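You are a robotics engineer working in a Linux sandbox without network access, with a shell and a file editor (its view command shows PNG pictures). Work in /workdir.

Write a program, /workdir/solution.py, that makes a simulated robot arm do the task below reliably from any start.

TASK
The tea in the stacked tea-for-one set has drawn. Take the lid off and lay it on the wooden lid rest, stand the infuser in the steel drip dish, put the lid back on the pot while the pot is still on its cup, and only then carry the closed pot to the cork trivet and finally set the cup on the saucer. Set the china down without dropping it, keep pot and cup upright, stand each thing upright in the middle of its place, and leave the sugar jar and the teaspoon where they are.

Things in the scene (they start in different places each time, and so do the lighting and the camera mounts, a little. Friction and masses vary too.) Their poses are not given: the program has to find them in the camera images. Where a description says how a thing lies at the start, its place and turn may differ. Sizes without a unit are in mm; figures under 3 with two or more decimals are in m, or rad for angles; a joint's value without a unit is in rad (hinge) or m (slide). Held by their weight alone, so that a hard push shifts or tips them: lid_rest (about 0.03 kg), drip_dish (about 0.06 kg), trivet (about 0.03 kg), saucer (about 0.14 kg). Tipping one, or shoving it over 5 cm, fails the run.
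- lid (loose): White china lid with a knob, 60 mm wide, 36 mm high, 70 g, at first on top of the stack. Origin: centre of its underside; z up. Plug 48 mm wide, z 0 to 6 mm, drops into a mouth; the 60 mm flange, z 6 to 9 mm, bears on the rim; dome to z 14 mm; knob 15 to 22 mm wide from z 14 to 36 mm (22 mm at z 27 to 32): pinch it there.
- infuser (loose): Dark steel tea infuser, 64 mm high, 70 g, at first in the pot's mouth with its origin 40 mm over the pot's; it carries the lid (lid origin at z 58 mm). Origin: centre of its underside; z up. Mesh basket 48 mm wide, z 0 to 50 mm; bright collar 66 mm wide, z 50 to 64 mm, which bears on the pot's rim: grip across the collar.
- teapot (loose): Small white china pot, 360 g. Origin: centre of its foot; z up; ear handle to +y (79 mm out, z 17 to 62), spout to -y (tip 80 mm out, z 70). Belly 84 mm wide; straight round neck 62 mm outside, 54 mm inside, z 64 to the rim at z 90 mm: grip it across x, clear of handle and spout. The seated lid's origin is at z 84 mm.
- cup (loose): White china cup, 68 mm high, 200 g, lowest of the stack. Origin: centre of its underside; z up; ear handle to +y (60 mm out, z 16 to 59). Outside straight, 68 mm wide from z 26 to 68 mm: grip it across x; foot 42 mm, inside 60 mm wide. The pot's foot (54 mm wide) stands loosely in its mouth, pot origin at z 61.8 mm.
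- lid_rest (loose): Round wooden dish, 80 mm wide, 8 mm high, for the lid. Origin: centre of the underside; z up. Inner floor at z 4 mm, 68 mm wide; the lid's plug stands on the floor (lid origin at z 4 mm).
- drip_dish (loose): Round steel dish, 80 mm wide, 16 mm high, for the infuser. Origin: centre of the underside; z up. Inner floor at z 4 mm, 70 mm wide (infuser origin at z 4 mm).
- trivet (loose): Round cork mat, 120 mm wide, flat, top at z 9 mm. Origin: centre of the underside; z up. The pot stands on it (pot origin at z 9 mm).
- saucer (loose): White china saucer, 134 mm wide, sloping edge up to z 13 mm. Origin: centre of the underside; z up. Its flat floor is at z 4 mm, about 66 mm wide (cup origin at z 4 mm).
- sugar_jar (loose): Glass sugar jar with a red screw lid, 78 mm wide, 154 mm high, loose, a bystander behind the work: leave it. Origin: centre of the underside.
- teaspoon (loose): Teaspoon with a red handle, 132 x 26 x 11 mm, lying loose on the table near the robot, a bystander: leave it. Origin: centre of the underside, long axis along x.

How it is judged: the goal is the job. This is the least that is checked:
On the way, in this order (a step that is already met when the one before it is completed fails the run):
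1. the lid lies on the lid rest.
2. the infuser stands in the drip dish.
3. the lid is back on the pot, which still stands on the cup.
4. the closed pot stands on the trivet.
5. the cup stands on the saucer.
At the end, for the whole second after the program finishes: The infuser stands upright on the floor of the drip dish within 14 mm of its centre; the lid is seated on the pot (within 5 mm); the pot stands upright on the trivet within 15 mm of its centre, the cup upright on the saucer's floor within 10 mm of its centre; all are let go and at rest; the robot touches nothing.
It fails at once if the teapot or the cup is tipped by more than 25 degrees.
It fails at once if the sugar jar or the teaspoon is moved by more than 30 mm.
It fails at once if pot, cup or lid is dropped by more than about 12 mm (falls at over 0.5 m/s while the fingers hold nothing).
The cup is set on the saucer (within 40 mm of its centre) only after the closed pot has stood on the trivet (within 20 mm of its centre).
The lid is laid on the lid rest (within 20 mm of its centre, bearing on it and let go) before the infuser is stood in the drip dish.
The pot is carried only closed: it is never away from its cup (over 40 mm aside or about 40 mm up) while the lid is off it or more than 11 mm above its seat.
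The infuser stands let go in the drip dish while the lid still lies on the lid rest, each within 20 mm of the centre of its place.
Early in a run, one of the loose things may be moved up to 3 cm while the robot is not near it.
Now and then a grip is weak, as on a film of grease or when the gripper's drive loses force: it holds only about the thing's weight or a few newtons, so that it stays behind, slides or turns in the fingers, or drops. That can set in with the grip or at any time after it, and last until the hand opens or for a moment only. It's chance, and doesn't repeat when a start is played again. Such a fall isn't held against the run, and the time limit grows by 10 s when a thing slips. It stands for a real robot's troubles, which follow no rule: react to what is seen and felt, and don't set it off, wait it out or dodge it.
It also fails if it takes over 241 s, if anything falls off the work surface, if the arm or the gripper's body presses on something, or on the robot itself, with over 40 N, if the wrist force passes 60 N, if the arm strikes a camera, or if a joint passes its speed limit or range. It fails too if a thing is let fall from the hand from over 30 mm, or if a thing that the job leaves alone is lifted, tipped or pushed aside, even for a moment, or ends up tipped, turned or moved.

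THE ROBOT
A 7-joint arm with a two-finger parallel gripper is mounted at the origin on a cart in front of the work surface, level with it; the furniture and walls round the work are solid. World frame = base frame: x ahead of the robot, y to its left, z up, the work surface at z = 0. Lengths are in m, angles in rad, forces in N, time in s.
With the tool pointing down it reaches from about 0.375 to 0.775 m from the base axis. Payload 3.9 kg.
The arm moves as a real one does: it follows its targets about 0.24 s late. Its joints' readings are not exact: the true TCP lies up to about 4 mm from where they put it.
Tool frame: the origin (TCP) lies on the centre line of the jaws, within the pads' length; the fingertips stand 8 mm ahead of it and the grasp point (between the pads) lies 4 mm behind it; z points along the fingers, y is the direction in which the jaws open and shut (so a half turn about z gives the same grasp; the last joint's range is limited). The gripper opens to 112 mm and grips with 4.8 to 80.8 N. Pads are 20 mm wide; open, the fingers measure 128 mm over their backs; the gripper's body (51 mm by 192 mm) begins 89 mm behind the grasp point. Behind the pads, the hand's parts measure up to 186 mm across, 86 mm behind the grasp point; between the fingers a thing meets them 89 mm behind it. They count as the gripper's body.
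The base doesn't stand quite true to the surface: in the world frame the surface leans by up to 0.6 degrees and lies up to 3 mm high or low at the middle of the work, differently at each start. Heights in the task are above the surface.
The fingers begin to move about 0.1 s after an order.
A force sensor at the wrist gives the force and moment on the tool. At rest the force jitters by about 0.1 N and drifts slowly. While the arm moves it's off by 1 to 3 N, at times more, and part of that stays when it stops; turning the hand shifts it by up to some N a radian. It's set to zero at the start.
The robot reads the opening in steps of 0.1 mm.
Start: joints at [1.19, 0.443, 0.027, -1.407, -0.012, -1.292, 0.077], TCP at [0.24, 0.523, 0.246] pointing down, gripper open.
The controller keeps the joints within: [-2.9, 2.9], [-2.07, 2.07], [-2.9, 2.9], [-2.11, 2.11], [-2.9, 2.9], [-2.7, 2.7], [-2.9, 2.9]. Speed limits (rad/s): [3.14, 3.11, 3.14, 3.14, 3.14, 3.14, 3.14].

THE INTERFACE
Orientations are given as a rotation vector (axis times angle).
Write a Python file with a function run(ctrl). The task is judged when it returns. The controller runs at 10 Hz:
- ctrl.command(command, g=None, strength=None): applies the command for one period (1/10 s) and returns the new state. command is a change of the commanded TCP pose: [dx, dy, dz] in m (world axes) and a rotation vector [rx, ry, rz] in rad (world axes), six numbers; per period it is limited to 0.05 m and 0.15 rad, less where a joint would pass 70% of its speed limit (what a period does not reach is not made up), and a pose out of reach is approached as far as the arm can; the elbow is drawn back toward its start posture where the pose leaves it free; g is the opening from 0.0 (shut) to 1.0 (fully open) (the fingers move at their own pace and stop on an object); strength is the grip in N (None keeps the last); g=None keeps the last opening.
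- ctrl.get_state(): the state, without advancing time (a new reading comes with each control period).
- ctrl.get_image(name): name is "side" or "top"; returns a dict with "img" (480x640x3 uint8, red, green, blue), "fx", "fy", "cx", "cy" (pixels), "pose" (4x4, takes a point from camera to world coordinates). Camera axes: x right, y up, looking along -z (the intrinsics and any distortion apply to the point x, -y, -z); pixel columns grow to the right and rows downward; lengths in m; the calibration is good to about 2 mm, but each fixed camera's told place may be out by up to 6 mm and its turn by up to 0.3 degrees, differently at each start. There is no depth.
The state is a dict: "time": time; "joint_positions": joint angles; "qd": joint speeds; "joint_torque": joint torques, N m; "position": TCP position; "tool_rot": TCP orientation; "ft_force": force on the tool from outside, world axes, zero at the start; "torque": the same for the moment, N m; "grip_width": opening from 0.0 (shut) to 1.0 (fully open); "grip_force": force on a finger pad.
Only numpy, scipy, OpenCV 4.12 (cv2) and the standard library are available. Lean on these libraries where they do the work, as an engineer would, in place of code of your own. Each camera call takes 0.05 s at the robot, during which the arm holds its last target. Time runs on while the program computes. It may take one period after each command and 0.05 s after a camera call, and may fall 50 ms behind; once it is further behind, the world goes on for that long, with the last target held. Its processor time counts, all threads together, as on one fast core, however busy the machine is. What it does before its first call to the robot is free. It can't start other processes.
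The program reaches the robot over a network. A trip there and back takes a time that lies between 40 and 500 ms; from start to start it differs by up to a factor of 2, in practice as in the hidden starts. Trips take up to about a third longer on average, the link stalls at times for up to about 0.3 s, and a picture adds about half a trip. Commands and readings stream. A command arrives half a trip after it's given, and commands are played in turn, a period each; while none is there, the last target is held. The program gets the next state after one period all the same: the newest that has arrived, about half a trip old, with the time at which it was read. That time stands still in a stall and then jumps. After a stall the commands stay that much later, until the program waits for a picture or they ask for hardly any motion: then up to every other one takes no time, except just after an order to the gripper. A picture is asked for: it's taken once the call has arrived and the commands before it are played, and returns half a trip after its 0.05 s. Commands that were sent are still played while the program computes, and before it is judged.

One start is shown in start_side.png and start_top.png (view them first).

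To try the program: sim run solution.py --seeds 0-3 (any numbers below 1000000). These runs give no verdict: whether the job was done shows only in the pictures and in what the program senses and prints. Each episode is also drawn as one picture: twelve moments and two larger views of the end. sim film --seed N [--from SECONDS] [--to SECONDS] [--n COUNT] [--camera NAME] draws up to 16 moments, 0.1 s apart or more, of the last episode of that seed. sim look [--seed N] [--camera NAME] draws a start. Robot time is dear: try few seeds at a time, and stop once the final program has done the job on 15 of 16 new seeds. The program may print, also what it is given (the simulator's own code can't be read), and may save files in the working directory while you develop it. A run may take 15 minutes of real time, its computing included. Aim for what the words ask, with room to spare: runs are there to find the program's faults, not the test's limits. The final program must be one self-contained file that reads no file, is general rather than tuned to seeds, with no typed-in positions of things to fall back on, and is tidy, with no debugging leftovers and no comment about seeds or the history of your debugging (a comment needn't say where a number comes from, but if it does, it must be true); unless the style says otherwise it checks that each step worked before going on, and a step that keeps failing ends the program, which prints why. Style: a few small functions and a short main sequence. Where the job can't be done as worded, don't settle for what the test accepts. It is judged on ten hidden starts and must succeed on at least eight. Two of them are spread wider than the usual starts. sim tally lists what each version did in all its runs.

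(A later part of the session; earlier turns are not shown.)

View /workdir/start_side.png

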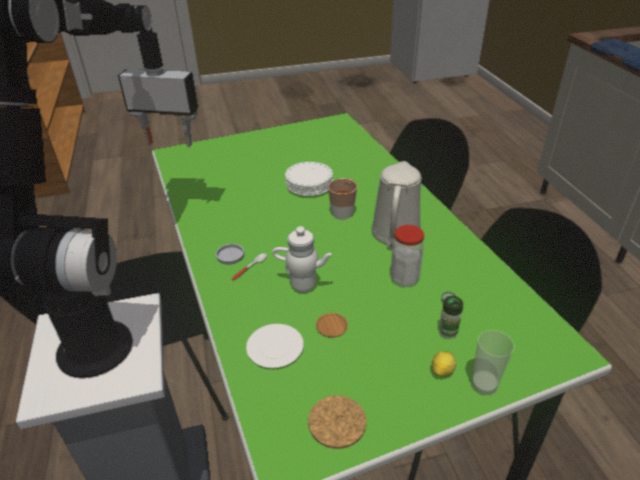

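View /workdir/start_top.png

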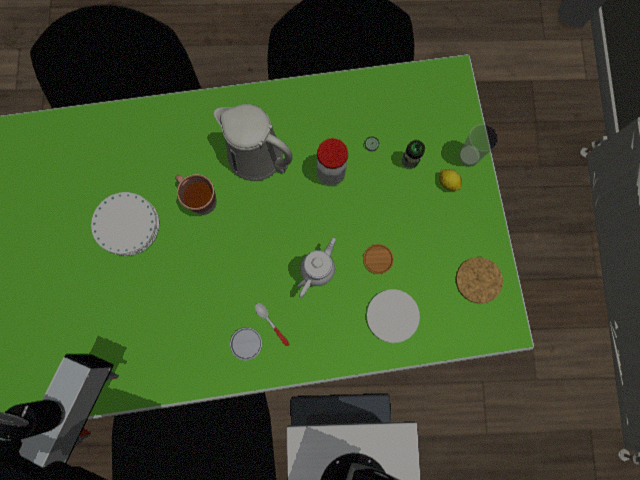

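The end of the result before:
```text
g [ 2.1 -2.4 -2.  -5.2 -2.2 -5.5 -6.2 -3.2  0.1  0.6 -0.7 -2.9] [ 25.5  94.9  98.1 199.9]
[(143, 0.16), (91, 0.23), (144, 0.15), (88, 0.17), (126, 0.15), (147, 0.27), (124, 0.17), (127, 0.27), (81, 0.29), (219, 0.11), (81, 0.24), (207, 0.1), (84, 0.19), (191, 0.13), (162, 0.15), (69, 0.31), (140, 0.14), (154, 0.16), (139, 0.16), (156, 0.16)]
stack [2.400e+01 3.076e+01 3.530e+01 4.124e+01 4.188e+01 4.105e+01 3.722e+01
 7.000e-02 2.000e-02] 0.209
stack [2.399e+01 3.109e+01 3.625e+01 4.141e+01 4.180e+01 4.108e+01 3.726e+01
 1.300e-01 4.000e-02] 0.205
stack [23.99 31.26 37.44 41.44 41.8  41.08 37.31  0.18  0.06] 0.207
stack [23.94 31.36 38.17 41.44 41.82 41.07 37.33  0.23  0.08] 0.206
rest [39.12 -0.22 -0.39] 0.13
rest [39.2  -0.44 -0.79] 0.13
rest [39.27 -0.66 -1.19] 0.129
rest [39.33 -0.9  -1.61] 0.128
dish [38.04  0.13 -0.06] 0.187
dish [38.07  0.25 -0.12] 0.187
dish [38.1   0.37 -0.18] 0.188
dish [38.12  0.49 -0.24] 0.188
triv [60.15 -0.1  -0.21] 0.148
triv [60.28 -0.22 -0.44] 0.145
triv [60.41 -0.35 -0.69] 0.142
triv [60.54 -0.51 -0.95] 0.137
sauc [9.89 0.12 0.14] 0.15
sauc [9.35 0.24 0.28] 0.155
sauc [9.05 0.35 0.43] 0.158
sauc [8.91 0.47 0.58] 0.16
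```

```bash
cd /workdir; cat > solution.py <<'E'
"""Unstack a tea-for-one set: lid off, infuser out, lid on, pot to trivet, cup to saucer.

Things are found by fitting their outlines to both cameras' pictures. The cameras are first
tied to the robot by the outline of the gripper's body. Every set-down ends by touch.
"""
from collections import namedtuple
from dataclasses import dataclass, field
from itertools import product

import cv2
import numpy as np
from scipy import ndimage
from scipy.optimize import least_squares
from scipy.spatial.transform import Rotation

MM = 1e-3
UP = np.array([0.0, 0.0, 1.0])
PERIOD = 0.1
MAX_OPENING = 112 * MM
REACH = (0.34, 0.79)
TRAVEL_Z = 0.245  # TCP height at which the empty hand clears the whole stack
HAND_BODY = MM * np.array(list(product((-25.5, 25.5), (-95, 95), (-98, -200))))  # tool frame
ATTEMPTS = 4


class Retry(Exception):
    """An attempt went wrong; a fresh look and another try may mend it."""


class GiveUp(Exception):
    """The job cannot be carried on."""


# ---------------------------------------------------------------- the things

def turned(*profile):
    """Points on a convex solid of revolution, given as (z, radius) pairs in mm."""
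    a = np.linspace(0, 2 * np.pi, 40, endpoint=False)
    return MM * np.vstack([np.c_[r * np.cos(a), r * np.sin(a), np.full_like(a, z)] for z, r in profile])


Grip = namedtuple("Grip", "z width force")  # z: TCP height over the thing's origin


@dataclass(eq=False)
class Thing:
    name: str
    colour: str                                # "grey" (china, steel) or "brown" (wood, cork)
    pieces: list                               # convex solids that make up the round body
    seats: dict = field(default_factory=dict)  # height of the origin over each support's, mm
    grip: Grip = None
    ears: tuple = ()                           # (out, z) in mm along handle and spout
    pos: np.ndarray = None
    heading: float = 0.0                       # direction of the handle
    on: "Thing" = None

    def solids(self):
        return [piece + self.pos for piece in self.pieces]

    def ear_points(self, heading):
        out, z = MM * np.reshape(self.ears, (-1, 2)).T
        return np.c_[out * np.cos(heading), out * np.sin(heading), z]

    def points(self):
        return self.pos + np.vstack(self.pieces + [self.ear_points(self.heading)])

    def seat(self, support):
        return support.pos + self.seats[support.name] * MM * UP


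def make_things():
    things = [
        Thing("lid rest", "brown", [turned((0, 40), (8, 40))]),
        Thing("drip dish", "grey", [turned((0, 38), (16, 40))]),
        Thing("trivet", "brown", [turned((0, 60), (9, 60))]),
        Thing("saucer", "grey", [turned((0, 36), (10, 67), (13, 67))]),
        Thing("cup", "grey", [turned((0, 21), (14, 31), (26, 34), (68, 34))],
              {"saucer": 4}, Grip(46 * MM, 68 * MM, 14),
              ears=((40, 55), (46, 54), (52, 48), (56, 38), (52, 27), (46, 21), (40, 20))),
        Thing("pot", "grey", [turned((0, 27), (6, 30), (14, 37), (24, 41.4), (34, 42), (44, 41), (54, 37.3), (64, 31)),
                              turned((64, 31), (90, 31))],
              {"cup": 61.8, "trivet": 9}, Grip(76 * MM, 62 * MM, 18),
              ears=((48, 58), (58, 57), (68, 52), (75, 40), (68, 28), (58, 22), (48, 21),
                    (-48, 32), (-55, 39), (-61, 48), (-68, 58), (-76, 68))),
        Thing("infuser", "grey", [turned((0, 24), (50, 24)), turned((50, 33), (64, 33))],
              {"pot": 40, "drip dish": 4}, Grip(60 * MM, 66 * MM, 10)),
        Thing("lid", "grey", [turned((0, 24), (6, 24)), turned((6, 30), (9, 30), (14, 10)),
                              turned((14, 7.5), (27, 7.5)), turned((23, 7.5), (27, 11), (32, 11), (36, 7))],
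              {"infuser": 58, "lid rest": 4, "pot": 84}, Grip(27 * MM, 22 * MM, 10)),
    ]
    return {thing.name: thing for thing in things}


# ---------------------------------------------------------------- vision

class View:
    """One picture with its camera model; `fix` (shift, turn) corrects the camera's told pose."""

    def __init__(self, name, shot, fix):
        self.name, self.pose, self.fix = name, np.asarray(shot["pose"]), fix
        self.focal = np.array([shot["fx"], -shot["fy"]])
        self.centre = np.array([shot["cx"], shot["cy"]])
        self.rgb = cv2.GaussianBlur(shot["img"].astype(np.float32), (0, 0), 0.6)
        r, g, b = cv2.split(self.rgb)
        green = g - np.maximum(r, b) > 0.17 * (g + 10)
        grey = np.maximum(r, g) - b < 0.25 * (np.maximum(r, g) + 10)
        self.mask = {"green": green, "grey": grey, "brown": ~grey & (r > g)}

    def project(self, points, fix=None):
        fix = self.fix if fix is None else fix
        turn = Rotation.from_rotvec(fix[3:]).as_matrix() @ self.pose[:3, :3]
        q = (points - self.pose[:3, 3] - fix[:3]) @ turn
        return self.centre - self.focal * q[..., :2] / q[..., 2:]


def sample(image, pixels):
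    """Interpolate an image at a two-dimensional array of pixel positions."""
    return cv2.remap(image.astype(np.float32, copy=False), pixels.astype(np.float32), None, cv2.INTER_LINEAR)


def outline(view, solids):
    """World points, a pixel apart, on the silhouette of convex solids, and its image normals."""
    points, normals, hulls = [], [], []
    for solid in solids:
        uv = view.project(solid)
        i = cv2.convexHull(uv.astype(np.float32), returnPoints=False)[:, 0]
        i = np.r_[i, i[0]]
        side = np.diff(uv[i], axis=0)
        length = np.hypot(*side.T)
        normal = np.c_[side[:, 1], -side[:, 0]] / length[:, None]
        arc = np.r_[0, np.cumsum(length)]
        at = np.arange(0.5, arc[-1])
        points.append(np.column_stack([np.interp(at, arc, axis) for axis in solid[i].T]))
        normals.append(normal[np.searchsorted(arc, at) - 1])
        hulls.append((normal, (normal * uv[i[:-1]]).sum(1)))
    points, normals = np.vstack(points), np.vstack(normals)
    beyond = view.project(points) + 0.3 * normals
    free = np.all([(beyond @ n.T - d).max(1) > 0 for n, d in hulls], axis=0)
    return points[free], normals[free]


class Edges:
    """The colour edges of a picture that lie within `reach` pixels of a predicted outline."""

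    def __init__(self, view, solids, colour, reach):
        points, normals = outline(view, solids)
        uv = view.project(points)
        t = np.arange(-reach - 2, reach + 2.01, 0.25)
        r, g, b = cv2.split(sample(view.rgb, uv[:, None] + t[:, None] * normals[:, None]))
        tint = np.maximum(r, g) - b if colour == "grey" else g - (r + b) / 2
        purity = tint / (np.maximum(r, g) + 10)
        inner, outer = purity[:, 1:-15], purity[:, 15:-1]
        rise = ndimage.gaussian_filter1d(tint, 1.6, axis=1, order=1)
        before, peak, after = rise[:, 7:-9], rise[:, 8:-8], rise[:, 9:-7]
        good = (peak >= before) & (peak > after) & (peak > 1.2) & (inner < 0.25) & (outer > inner + 0.2)
        seen = np.flatnonzero(good.any(1))
        i = seen, np.where(good, np.abs(t[8:-8]), np.inf).argmin(1)[seen]
        shift = t[8 + i[1]] + 0.125 * (after[i] - before[i]) / (2 * peak[i] - before[i] - after[i] + 1e-6)
        self.view, self.expected = view, len(points)
        self.points, self.normals = points[seen], normals[seen]
        self.pixels = uv[seen] + shift[:, None] * self.normals

    def misfit(self, shift=0.0, fix=None):
        return ((self.view.project(self.points + shift, fix) - self.pixels) * self.normals).sum(1)

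    def support(self, shift=0.0):
        return np.sum(np.abs(self.misfit(shift)) < 0.9) / self.expected


def fit(views, pieces, colour, start, z_slack=0.3 * MM):
    """Position near `start` that matches the outline, and the share of it each view confirms."""
    pos = np.array(start)
    for reach in (5, 3, 2):
        edges = [Edges(view, [piece + pos for piece in pieces], colour, reach) for view in views]
        slack = np.array([20 * MM, 20 * MM, z_slack])
        shift = least_squares(lambda s: np.concatenate([e.misfit(s) for e in edges] + [(pos + s - start) / slack]),
                              np.zeros(3), loss="soft_l1", f_scale=reach / 8, x_scale=MM, max_nfev=8).x
        pos = pos + shift
    return pos, np.array([e.support(shift) for e in edges])


def disc_candidates(view, pieces, colour, count=5):
    """Places within reach where the picture shows a disc like the widest ring of `pieces`."""
    step = 3 * MM
    points = np.vstack(pieces)
    radii = np.hypot(*points[:, :2].T)
    radius, z = radii.max(), points[radii > radii.max() - 0.1 * MM, 2].max()
    x, y = np.meshgrid(np.arange(0.1, 0.88, step), np.arange(-0.72, 0.72, step), indexing="ij")
    k = step * np.arange(-26, 27)
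    beyond = np.hypot(*np.meshgrid(k, k)) - radius
    disc, ring = beyond < -3 * MM, (beyond > 3 * MM) & (beyond < 10 * MM)
    plan = sample(view.mask[colour], view.project(np.dstack([x, y, np.full_like(x, z)])))
    score = cv2.filter2D(plan, -1, disc / disc.sum() - 0.7 * ring / ring.sum())
    score[(np.hypot(x, y) < REACH[0]) | (np.hypot(x, y) > REACH[1])] = 0
    peaks = (score == ndimage.maximum_filter(score, 15)) & (score > 0.4)
    return np.c_[x[peaks], y[peaks]][np.argsort(-score[peaks])[:count]]


def find_heading(views, thing):
    """Direction in which the pictures show the handle (and the spout opposite it)."""
    headings = np.radians(np.arange(0, 360, 2))
    ears = thing.pos + np.array([thing.ear_points(h) for h in headings])
    score = sum((2 if view.name == "top" else 1) * sample(view.mask["grey"], view.project(ears)).mean(1)
                for view in views)
    return headings[ndimage.gaussian_filter1d(score, 2, mode="wrap").argmax()]


class Scene:
    """What is known about the cameras, the table and the things on it, in the robot's frame."""

    def __init__(self, ctrl):
        self.ctrl = ctrl
        self.things = make_things()
        self.fix = {"top": np.zeros(6), "side": np.zeros(6)}
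        self.plane = np.zeros(3)  # the table's slopes and its height in the middle of the work
        self.views = None         # the latest pictures with the arm out of the way

    def snap(self, names=("top", "side")):
        return [View(name, self.ctrl.get_image(name), self.fix[name]) for name in names]

    def on_table(self, xy, plane=None):
        plane = self.plane if plane is None else plane
        return np.array([xy[0], xy[1], plane @ [xy[0] - np.mean(REACH), xy[1], 1]])

    def bases(self):
        return [thing for thing in self.things.values() if thing.on is None]

    def pile(self, thing):
        """A thing and all that it carries, from the bottom up."""
        return [thing] + [t for upper in self.things.values() if upper.on is thing for t in self.pile(upper)]

    def pile_pieces(self, thing):
        return [solid - thing.pos for t in self.pile(thing) for solid in t.solids()]

    def put(self, thing, pos):
        thing.pos = np.array(pos)
        for upper in self.pile(thing)[1:]:
            upper.pos = upper.seat(upper.on)

    def discover(self):
        """Find the stack and the four places, with the cameras as told."""
        self.views = self.snap()
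        for upper, lower in (("pot", "cup"), ("infuser", "pot"), ("lid", "infuser")):
            self.things[upper].on = self.things[lower]
        for thing in self.bases():
            self.put(thing, np.zeros(3))
            pieces, found = self.pile_pieces(thing), []
            for xy in disc_candidates(self.views[0], pieces, thing.colour, 4):
                (pos, top), (_, side) = (fit([v], pieces, thing.colour, self.on_table(xy)) for v in self.views)
                found.append((0.75 * top[0] + 0.25 * side[0], pos))
            score, pos = max(found, key=lambda f: f[0], default=(0, None))
            if score < 0.45:
                raise GiveUp(f"cannot find the {thing.name}")
            self.put(thing, pos)

    def calibrate(self, hand_sightings):
        """Adjust cameras, table and things together to the outlines of the hand and the things."""
        bases = self.bases()
        x = np.concatenate([np.zeros(15)] + [thing.pos[:2] for thing in bases])

        def unpack(x):
            return {"top": x[:6], "side": x[6:12]}, [self.on_table(xy, x[12:15]) for xy in x[15:].reshape(-1, 2)]

        def misfit(x):
            fix, places = unpack(x)
            return np.concatenate([e.misfit(0.0, fix[e.view.name]) for e in hand]
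                                  + [e.misfit(places[i] - bases[i].pos, fix[e.view.name]) for i, e in still]
                                  + [x[:15] / 0.006])

        for reach in (8, 5, 3, 2):
            hand = [Edges(view, [body], "hand", reach) for view, body in hand_sightings]
            still = [(i, Edges(view, [p + t.pos for p in self.pile_pieces(t)], t.colour, reach))
                     for i, t in enumerate(bases) for view in self.views]
            x = least_squares(misfit, x, loss="soft_l1", f_scale=reach / 8, x_scale=MM, max_nfev=8).x
            fix, places = unpack(x)
            self.plane = x[12:15]
            for name in fix:
                self.fix[name][:] = fix[name]
            for thing, pos in zip(bases, places):
                self.put(thing, pos)

    def update(self):
        self.views = self.snap()
        for thing in self.things.values():
            pieces = self.pile_pieces(thing) if thing.grip else thing.pieces
            starts = [thing.pos]
            if thing.on is None:
                starts += [self.on_table(xy) for xy in disc_candidates(self.views[0], pieces, thing.colour)
                           if 5 * MM < np.hypot(*(xy - thing.pos[:2])) < 60 * MM]
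            pos, support = max((fit(self.views, pieces, thing.colour, s) for s in starts), key=lambda f: f[1].sum())
            print("  ", thing.name, np.round((pos - thing.pos) / MM, 1), support.round(2))
            if support.max() > 0.3:
                self.put(thing, pos)
            if thing.ears:
                thing.heading = find_heading(self.views, thing)

    def clutter(self):
        """Top points of whatever else stands on the table, carved from the two silhouettes."""
        top, side = self.views
        _, labels, stats, _ = cv2.connectedComponentsWithStats(top.mask["green"].astype(np.uint8))
        table = cv2.findNonZero((labels == 1 + stats[1:, cv2.CC_STAT_AREA].argmax()).astype(np.uint8))
        foreign = cv2.fillConvexPoly(np.zeros(labels.shape, np.uint8), cv2.convexHull(table), 1)
        foreign[top.mask["green"]] = 0
        for thing in self.things.values():
            cv2.fillConvexPoly(foreign, cv2.convexHull(top.project(thing.points()).round().astype(np.int32)), 0)
        foreign = cv2.morphologyEx(foreign, cv2.MORPH_OPEN, np.ones((7, 7), np.uint8))
        x, y = np.meshgrid(np.arange(0.2, 0.95, 0.01), np.arange(-0.7, 0.7, 0.01))
        levels = np.arange(0.01, 0.26, 0.01)
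        slices = [np.dstack([x, y, np.full_like(x, z)]) for z in levels]
        filled = np.array([sample(foreign, top.project(s)) - sample(side.mask["green"], side.project(s)) > 0.5
                           for s in slices])
        parts = ndimage.label(filled)[0]
        height = ((filled & np.isin(parts, parts[0])) * levels[:, None, None]).max(0)
        return np.dstack([x, y, height])[height > 0]

    def obstacles(self, thing):
        """Points on everything but the given thing and its load."""
        others = [t.points() for t in self.things.values() if t not in self.pile(thing)]
        return np.vstack(others + [self.clutter()])


# ---------------------------------------------------------------- planning
# A pose is (x, y, z, yaw): the tool points down and its x axis, across the jaws, heads along yaw.

def azimuth(pos):
    return np.arctan2(pos[1], pos[0])


def swing(start, goal, count=60):
    """Poses from start to goal along an arc round the robot's base."""
    ends = [[np.hypot(*pose[:2]), azimuth(pose), pose[2], pose[3]] for pose in (start, goal)]
    r, a, z, yaw = np.linspace(*ends, count).T
    return np.c_[r * np.cos(a), r * np.sin(a), z, yaw]


def gaps(pose, thing, points, loaded):
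    """For each part of hand and load: its underside over the TCP, its level distance to points."""
    dx, dy = (points[:, :2] - pose[:2]).T
    c, s = np.cos(pose[3]), np.sin(pose[3])
    local = np.abs(np.c_[c * dx + s * dy, c * dy - s * dx])
    boxes = [(90 * MM, 26 * MM, 96 * MM), (-8 * MM, 12 * MM, thing.grip.width / 2 + 26 * MM)]
    if loaded and thing.ears:
        boxes.append((14 * MM - thing.grip.z, (np.abs(thing.ears)[:, 0].max() + 4) * MM, 25 * MM))
    parts = [(z, np.linalg.norm(np.maximum(local - half, 0), axis=1)) for z, *half in boxes]
    if loaded:
        parts.append((-thing.grip.z, np.hypot(dx, dy) - np.vstack(thing.pieces)[:, 0].max()))
    return parts


def choose_pose(tcp, thing, points, yaws, costs, loaded):
    """The pose at `tcp` whose yaw best trades room round the hand against its cost."""
    def merit(yaw):
        if abs(yaw - azimuth(tcp)) > 2.3:
            return -np.inf
        parts = gaps(np.r_[tcp, yaw], thing, points, loaded)
        return sum(np.sqrt(max(gap[points[:, 2] > tcp[2] + z - 6 * MM].min(initial=40 * MM), 0) / (40 * MM))
                   for z, gap in parts)
    return np.r_[tcp, yaws[np.argmax([merit(yaw) for yaw in yaws] - costs)]]


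def plan_poses(thing, place, points):
    """Poses in which to grip the thing and to set it down."""
    turns = np.radians(np.arange(-180, 180, 5))
    tcp = thing.pos + thing.grip.z * UP
    yaws = azimuth(tcp) + turns
    costs = 0.02 * np.abs(turns)
    if thing.ears:
        askew = np.abs(np.sin(yaws - thing.heading))
        costs = costs + np.where(askew < 0.7, 0.4 * askew, np.inf)
    pick = choose_pose(tcp, thing, points, yaws, costs, False)
    tcp = thing.seat(place) + thing.grip.z * UP
    yaws = pick[3] - azimuth(pick) + azimuth(tcp) + turns
    return pick, choose_pose(tcp, thing, points, yaws, 0.04 * np.abs(turns), True)


def plan_carry(thing, pick, drop, points):
    """A path from over `pick` to over `drop` that keeps the load as low as obstacles allow."""
    path = swing(pick, drop)
    lowest = np.array([max(points[gap < 25 * MM, 2].max(initial=12 * MM) + 20 * MM - z
                           for z, gap in gaps(pose, thing, points, True)) for pose in path])
    along = np.r_[0, np.cumsum(np.hypot(*np.diff(path[:, :2], axis=0).T))]
    path[:, 2] = (lowest - 1.2 * np.abs(along - along[:, None])).max(1)
    path[:, 2] = ndimage.gaussian_filter1d(ndimage.maximum_filter1d(path[:, 2], 3), 1.5, mode="nearest")
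    return path


def raised(pose, height):
    return pose + [0, 0, height, 0]


# ---------------------------------------------------------------- the arm

def tool_down(yaw):
    return Rotation.from_euler("xz", [np.pi, yaw])


class Arm:
    def __init__(self, ctrl):
        self.ctrl, self.state = ctrl, ctrl.get_state()
        self.turn = Rotation.from_rotvec(self.state["tool_rot"])
        self.pose = np.r_[self.state["position"], azimuth(self.turn.apply([1, 0, 0]))]  # as commanded
        self.home = self.pose.copy()

    @property
    def opening(self):
        return self.state["grip_width"] * MAX_OPENING

    def step(self, pose=None, opening=None, force=None):
        pose = self.pose if pose is None else pose
        turn = tool_down(pose[3])
        change = np.r_[pose[:3] - self.pose[:3], (turn * self.turn.inv()).as_rotvec()]
        self.state = self.ctrl.command(change, None if opening is None else opening / MAX_OPENING, force)
        self.pose, self.turn = np.array(pose), turn

    def wait(self, seconds, until=lambda: False):
        for _ in range(round(seconds / PERIOD)):
            self.step()
            if until():
                return True
        return False

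    def follow(self, path, speed, accel, until=lambda: False):
        """Run smoothly through poses; returns True if `until` cut the motion short."""
        path = np.vstack([self.pose, path])
        weights = [1, 1, 1, speed / 1.2]  # keeps the turning rate under 1.2 rad/s
        along = np.r_[0, np.cumsum(np.linalg.norm(np.diff(path, axis=0) * weights, axis=1))]
        speed = min(speed, np.sqrt(along[-1] * accel) + MM)
        cruise, ramp = (max(int(np.ceil(t / PERIOD)), 1) for t in (along[-1] / speed, speed / accel))
        progress = np.cumsum(np.convolve(np.ones(cruise), np.ones(ramp))) / (cruise * ramp)
        for at in along[-1] * progress:
            self.step(np.array([np.interp(at, along, axis) for axis in path.T]))
            if until():
                return True
        return False

    def travel(self, goal):
        """Take the empty hand up and over everything to above `goal`."""
        self.follow([np.r_[self.pose[:2], TRAVEL_Z, self.pose[3]]], 0.3, 0.6)
        self.follow(swing(self.pose, np.r_[goal[:2], TRAVEL_Z, goal[3]]), 0.6, 0.9)

    def settle(self, tolerance=0.8 * MM):
        self.wait(2.0, lambda: np.linalg.norm(self.state["position"] - self.pose[:3]) < tolerance
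                  and np.abs(self.state["qd"]).max() < 0.02)

    def body_corners(self):
        state = self.ctrl.get_state()
        return state["position"] + Rotation.from_rotvec(state["tool_rot"]).apply(HAND_BODY)


# ---------------------------------------------------------------- the job

def sight_hand(arm, scene):
    """Show the hand to both cameras over the stack and at two other places."""
    stack = scene.things["cup"].pos
    spots = [(0.58 * np.cos(a), 0.58 * np.sin(a), twist) for a, twist in ((0.4, 0.7), (-0.2, -0.3))]
    sightings = []
    for x, y, twist in sorted(spots + [(*stack[:2], 0.3)], key=azimuth, reverse=True):
        arm.travel([x, y, TRAVEL_Z, azimuth([x, y]) + twist])
        arm.settle(1.5 * MM)
        for name in ("top", "side"):
            sightings.append((scene.snap([name])[0], arm.body_corners()))
    return sightings


def grasp(arm, thing, pose):
    grip = thing.grip
    arm.step(opening=grip.width + 28 * MM, force=grip.force)
    arm.travel(pose)
    arm.follow([raised(pose, 40 * MM)], 0.25, 0.5)
    arm.settle(2 * MM)
    arm.ctrl.get_image("top"), arm.ctrl.get_image("side")
    arm.follow([pose], 0.08, 0.2)
    arm.settle()
    arm.step(opening=grip.width - 10 * MM)
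    if not arm.wait(2.5, lambda: arm.state["grip_force"] > 0.7 * grip.force):
        raise Retry("no grip")
    arm.wait(0.3)
    arm.step(opening=arm.opening - 1.3 * MM)
    arm.wait(1.2)
    arm.step(opening=grip.width - 10 * MM)
    arm.wait(0.5)


def set_down(arm, pose):
    arm.follow([raised(pose, 15 * MM)], 0.12, 0.3)
    arm.settle()
    arm.ctrl.get_image("top"), arm.ctrl.get_image("side")
    readings = []
    for _ in range(3):
        arm.step()
        readings.append(arm.state["ft_force"][2])
    def touching():
        return arm.state["ft_force"][2] > np.mean(readings) + 1.5
    if not (arm.follow([raised(pose, 4 * MM)], 0.02, 0.05, touching) or arm.follow([raised(pose, -6 * MM)], 0.002, 0.05, touching)):
        raise Retry("no touch")
    print("   contact", np.round((arm.state["position"] - pose[:3]) / MM, 1))
    arm.step(np.r_[pose[:2], arm.state["position"][2], pose[3]])
    arm.wait(0.3)


def release(arm, thing):
    arm.step(opening=thing.grip.width + 24 * MM)
    arm.wait(2.5, lambda: arm.opening > thing.grip.width + 10 * MM)


def transfer(arm, scene, thing, place):
    points = scene.obstacles(thing)
    pick, drop = plan_poses(thing, place, points)
    path = plan_carry(thing, pick, drop, points)
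    print(round(arm.state["time"], 1), thing.name, pick.round(4), drop.round(4), path[::6, 2].round(3))
    grasp(arm, thing, pick)
    def slipped():
        return arm.opening < thing.grip.width - 5 * MM
    if arm.follow(path[:1], 0.1, 0.2, slipped) or arm.follow(path, 0.22, 0.4, slipped):
        raise Retry("slipped")
    set_down(arm, drop)
    release(arm, thing)
    thing.on = place
    scene.put(thing, thing.seat(place))


STEPS = (("lid", "lid rest"), ("infuser", "drip dish"), ("lid", "pot"), ("pot", "trivet"), ("cup", "saucer"))


def run(ctrl):
    scene = Scene(ctrl)
    scene.discover()
    arm = Arm(ctrl)
    sightings = sight_hand(arm, scene)
    arm.travel(arm.home)
    scene.discover()
    scene.calibrate(sightings)
    print(scene.fix, scene.plane)
    scene.update()
    for thing, place in STEPS:
        transfer(arm, scene, scene.things[thing], scene.things[place])
        arm.travel(arm.home)
        scene.update()
E
cat > rec_tail.py <<'E'

# ---- development recorder
_run = run
class _Rec:
    def __init__(s,c): s.c=c; s.log=[]; s.ims=[]; s.sum=np.zeros(3); s.key=None
    def get_state(s): return s.c.get_state()
    def command(s,cmd,g=None,strength=None):
        st=s.c.command(cmd,g,strength); s.sum=s.sum+cmd[:3]; s.log.append(dict(st,cmd=s.sum,g=g,strength=strength)); return st
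    def get_image(s,n):
        import zlib
        d=s.c.get_image(n); s.ims.append((n,d,s.c.get_state(),len(s.log)))
        if s.key is None: s.key='data/r_%08x.pkl'%zlib.crc32(d['pose'].tobytes()); print(s.key)
        return d
def run(ctrl):
    import pickle
    r=_Rec(ctrl)
    try: _run(r)
    finally: pickle.dump((r.log,r.ims),open(r.key,'wb'))
E
cat > go.sh <<'E'
#!/bin/bash
# usage: go.sh seeds [patch file]
cat solution.py $2 rec_tail.py > dev.py
sim run dev.py --seeds $1 > last.log; cat last.log >> all.log
python3 - <<'P'
import re,os
t=open('last.log').read()
for blk in re.split(r'(?m)^(?=seed \d+: )',t):
    m=re.match(r'seed (\d+)',blk);f=re.search(r'data/r_\w+\.pkl',blk)
    if m and f and os.path.exists(f[0]):
        n=f'data/run{m[1]}.pkl'
        if os.path.exists(n): os.rename(n,f'data/old{m[1]}_{int(os.path.getmtime(n))}.pkl')
        os.rename(f[0],n)
P
grep -v 'data/r_\|printed:' last.log
E
chmod +x go.sh; time ./go.sh 0-1
```

```text
seed 0: stopped at 146.27 s: the program stopped with an error, or used up its computing time (146.27 s, 1.88 s of it while the program computed)
  peaks (forces smoothed over 0.04 s; joint_speed as a share of its limit): {'wrist_N': 23.09, 'joint_speed': 0.32}
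    Traceback (most recent call last):
      File "/workdir/dev.py", line 555, in run
        try: _run(r)
             ~~~~^^^
      File "/workdir/dev.py", line 536, in run
        transfer(arm, scene, scene.things[thing], scene.things[place])
        ~~~~~~~~^^^^^^^^^^^^^^^^^^^^^^^^^^^^^^^^^^^^^^^^^^^^^^^^^^^^^^
      File "/workdir/dev.py", line 515, in transfer
        raise Retry("slipped")
    program.Retry: slipped
    {'top': array([-0.00498577,  0.0029877 , -0.00691482, -0.00492937, -0.0020623 ,
           -0.0034671 ]), 'side': array([-0.00971342, -0.0078711 ,  0.00146512, -0.00103363, -0.00672043,
           -0.00670037])} [ 0.00544869  0.00915053 -0.00012614]
       lid rest [-0.  0.  0.] [0.94 0.98]
       drip dish [ 0.  0. -0.] [1.   0.99]
       trivet [-0.  0. -0.] [0.99 0.47]
       saucer [-0. -0. -0.] [1.   0.75]
       cup [ 0.1  0.1 -0. ] [0.85 0.92]
       pot [0.2 0.2 0.1] [0.78 0.77]
       infuser [0.7 0.2 0. ] [0.36 0.61]
       lid [ 2.2  0.1 -0. ] [0.36 0.46]
    18.4 lid [0.5563 0.1653 0.1882 0.2889] [ 0.3996 -0.2084  0.0281 -0.4807] [0.214 0.214 0.209 0.16  0.108 0.064 0.061 0.061 0.061 0.059]
       contact [-4.6  5.2  3.2]
       lid rest [-0.1  0.2  0.1] [0.93 0.98]
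       drip dish [ 0. -0. -0.] [1.   0.98]
       trivet [ 0. -0. -0.] [0.99 0.47]
       saucer [ 0. -0. -0.] [1.   0.74]
       cup [-0.7 -0.1 -0. ] [0.87 0.91]
       pot [0.4 0.3 0.1] [0.83 0.75]
       infuser [ 0.4  1.6 -0.3] [0.36 0.51]
       lid [-3.5  3.4 -0. ] [1.   0.72]
    48.3 infuser [0.5533 0.1666 0.1629 0.2924] [ 0.4326 -0.077   0.0624 -0.1762] [0.233 0.233 0.233 0.232 0.212 0.2   0.167 0.134 0.103 0.094]
       contact [-4.7  5.1  1.8]
       lid rest [0. 0. 0.] [0.91 1.  ]
       drip dish [ 0.1 -0.1 -1.4] [1.   0.75]
       trivet [ 0. -0. -0.] [0.97 0.47]
       saucer [-0. -0. -0.] [1.   0.77]
       cup [-0.2  1.9 -0.5] [0.84 0.91]
       pot [0.3 0.4 0. ] [0.76 0.72]
       infuser [-0.6  2.2  1.3] [0.24 0.52]
       lid [-3.5  3.4 -0. ] [1.   0.72]
    76.4 lid [ 0.3961 -0.2048  0.0281 -0.4773] [0.5526 0.167  0.1736 0.2934] [0.059 0.09  0.113 0.113 0.113 0.112 0.125 0.173 0.198 0.2  ]
       contact [-4.6  5.2  4.4]
       lid rest [ 0.  -0.2  0. ] [0.94 0.98]
       drip dish [ 0.   0.1 -0.1] [1.   0.75]
       trivet [-0.  0. -0.] [0.97 0.47]
       saucer [-0.  0.  0.] [1.   0.74]
       cup [0.6 0.5 0. ] [0.59 0.76]
       pot [0.6 0.9 1.8] [0.47 0.59]
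       infuser [-0.6  2.1  1.5] [0.24 0.51]
       lid [3.7 2.5 0.1] [0.32 0.37]
    104.1 pot [0.5535 0.168  0.1404 1.1673] [0.5525 0.2925 0.0875 0.9233] [0.218 0.232 0.246 0.261 0.277 0.292 0.302 0.302 0.302 0.295]
       contact [-13.   15.    2.5]
       lid rest [ 0.  0. -0.] [0.95 0.99]
       drip dish [ 0.  -0.  -0.1] [1.   0.75]
       trivet [-0.1  0.  -0. ] [0.95 0.48]
       saucer [-0.  0.  0.] [1.   0.73]
       cup [-7.6  3.8 -0. ] [0.95 0.71]
       pot [-9.2  2.4  0.1] [0.83 0.77]
       infuser [-0.4  2.4  1.2] [0.28 0.5 ]
       lid [1.2 1.  0. ] [0.32 0.48]
    131.5 cup [0.5453 0.1708 0.0468 1.2635] [ 0.6119 -0.2115  0.0482  0.6271] [0.117 0.145 0.192 0.238 0.277 0.3   0.302 0.297 0.252 0.202]
seed 1: stopped at 92.89 s: the program stopped with an error, or used up its computing time (92.89 s, 1.48 s of it while the program computed)
  peaks (forces smoothed over 0.04 s; joint_speed as a share of its limit): {'wrist_N': 8.68, 'joint_speed': 0.26}
    Traceback (most recent call last):
      File "/workdir/dev.py", line 555, in run
        try: _run(r)
             ~~~~^^^
      File "/workdir/dev.py", line 536, in run
        transfer(arm, scene, scene.things[thing], scene.things[place])
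        ~~~~~~~~^^^^^^^^^^^^^^^^^^^^^^^^^^^^^^^^^^^^^^^^^^^^^^^^^^^^^^
      File "/workdir/dev.py", line 511, in transfer
        grasp(arm, thing, pick)
        ~~~~~^^^^^^^^^^^^^^^^^^
      File "/workdir/dev.py", line 476, in grasp
        raise Retry("no grip")
    program.Retry: no grip
    {'top': array([ 0.00145304, -0.00250523, -0.00203897, -0.0049528 , -0.00277091,
           -0.00717173]), 'side': array([-0.01280688, -0.00835156, -0.00286902,  0.00551388, -0.00465192,
           -0.00607032])} [-0.00290388  0.00948418 -0.00330325]
       lid rest [-0.  -0.   0.1] [1.   0.65]
       drip dish [ 0.  0. -0.] [0.97 1.  ]
       trivet [ 0. -0.  0.] [1. 1.]
       saucer [ 0.  -0.   0.1] [1.   0.67]
       cup [ 0.1  0.  -0.6] [0.89 0.51]
       pot [0.4 0.1 0. ] [0.87 0.33]
       infuser [ 0.7  0.1 -0. ] [0.37 0.07]
       lid [ 2.7 -1.2  0. ] [0.35 0.03]
    18.1 lid [ 0.5163 -0.0534  0.1826 -0.1031] [ 0.5397 -0.2996  0.025  -0.5068] [0.209 0.209 0.209 0.209 0.198 0.168 0.138 0.107 0.075 0.059]
       contact [-4.7  4.8  1.9]
       lid rest [-0.   0.1  0.1] [1.   0.66]
       drip dish [ 0.  0. -0.] [0.96 1.  ]
       trivet [ 0. -0.  0.] [1. 1.]
       saucer [-0.  -0.   0.1] [1.   0.68]
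       cup [-0.5  0.1 -0.8] [0.89 0.57]
       pot [0.9 0.2 0. ] [0.88 0.38]
       infuser [ 0.7  0.6 -0. ] [0.36 0.09]
       lid [-2.7  2.6 -0.6] [1.   0.95]
    48.2 infuser [ 0.5135 -0.0515  0.1568 -0.1   ] [ 0.661  -0.0551  0.0598  0.4404] [0.227 0.227 0.227 0.227 0.227 0.227 0.225 0.209 0.191 0.173]
       contact [-4.8  4.8 -1.8]
       lid rest [-0.   0.   0.1] [1.   0.65]
       drip dish [0.4 0.2 0.1] [0.77 0.73]
       trivet [ 0. -0.  0.] [1. 1.]
       saucer [-0. -0.  0.] [1.   0.69]
       cup [-0.4  0.1 -0. ] [0.88 0.6 ]
       pot [1.2 0.4 0.1] [0.86 0.39]
       infuser [-0.2  5.1 -0.1] [0.42 0.54]
       lid [-2.6  2.6 -0.8] [1.   0.96]
    78.4 lid [ 0.537  -0.2969  0.0244 -0.505 ] [ 0.5127 -0.0519  0.1679 -0.1008] [0.059 0.059 0.067 0.098 0.128 0.159 0.188 0.194 0.194 0.194]
seed 0 drawn, picture: /workdir/pics/film_27_0.png
seed 1 drawn, picture: /workdir/pics/film_27_1.png
2 run

real	5m29.264s
user	0m0.085s
sys	0m0.033s
```

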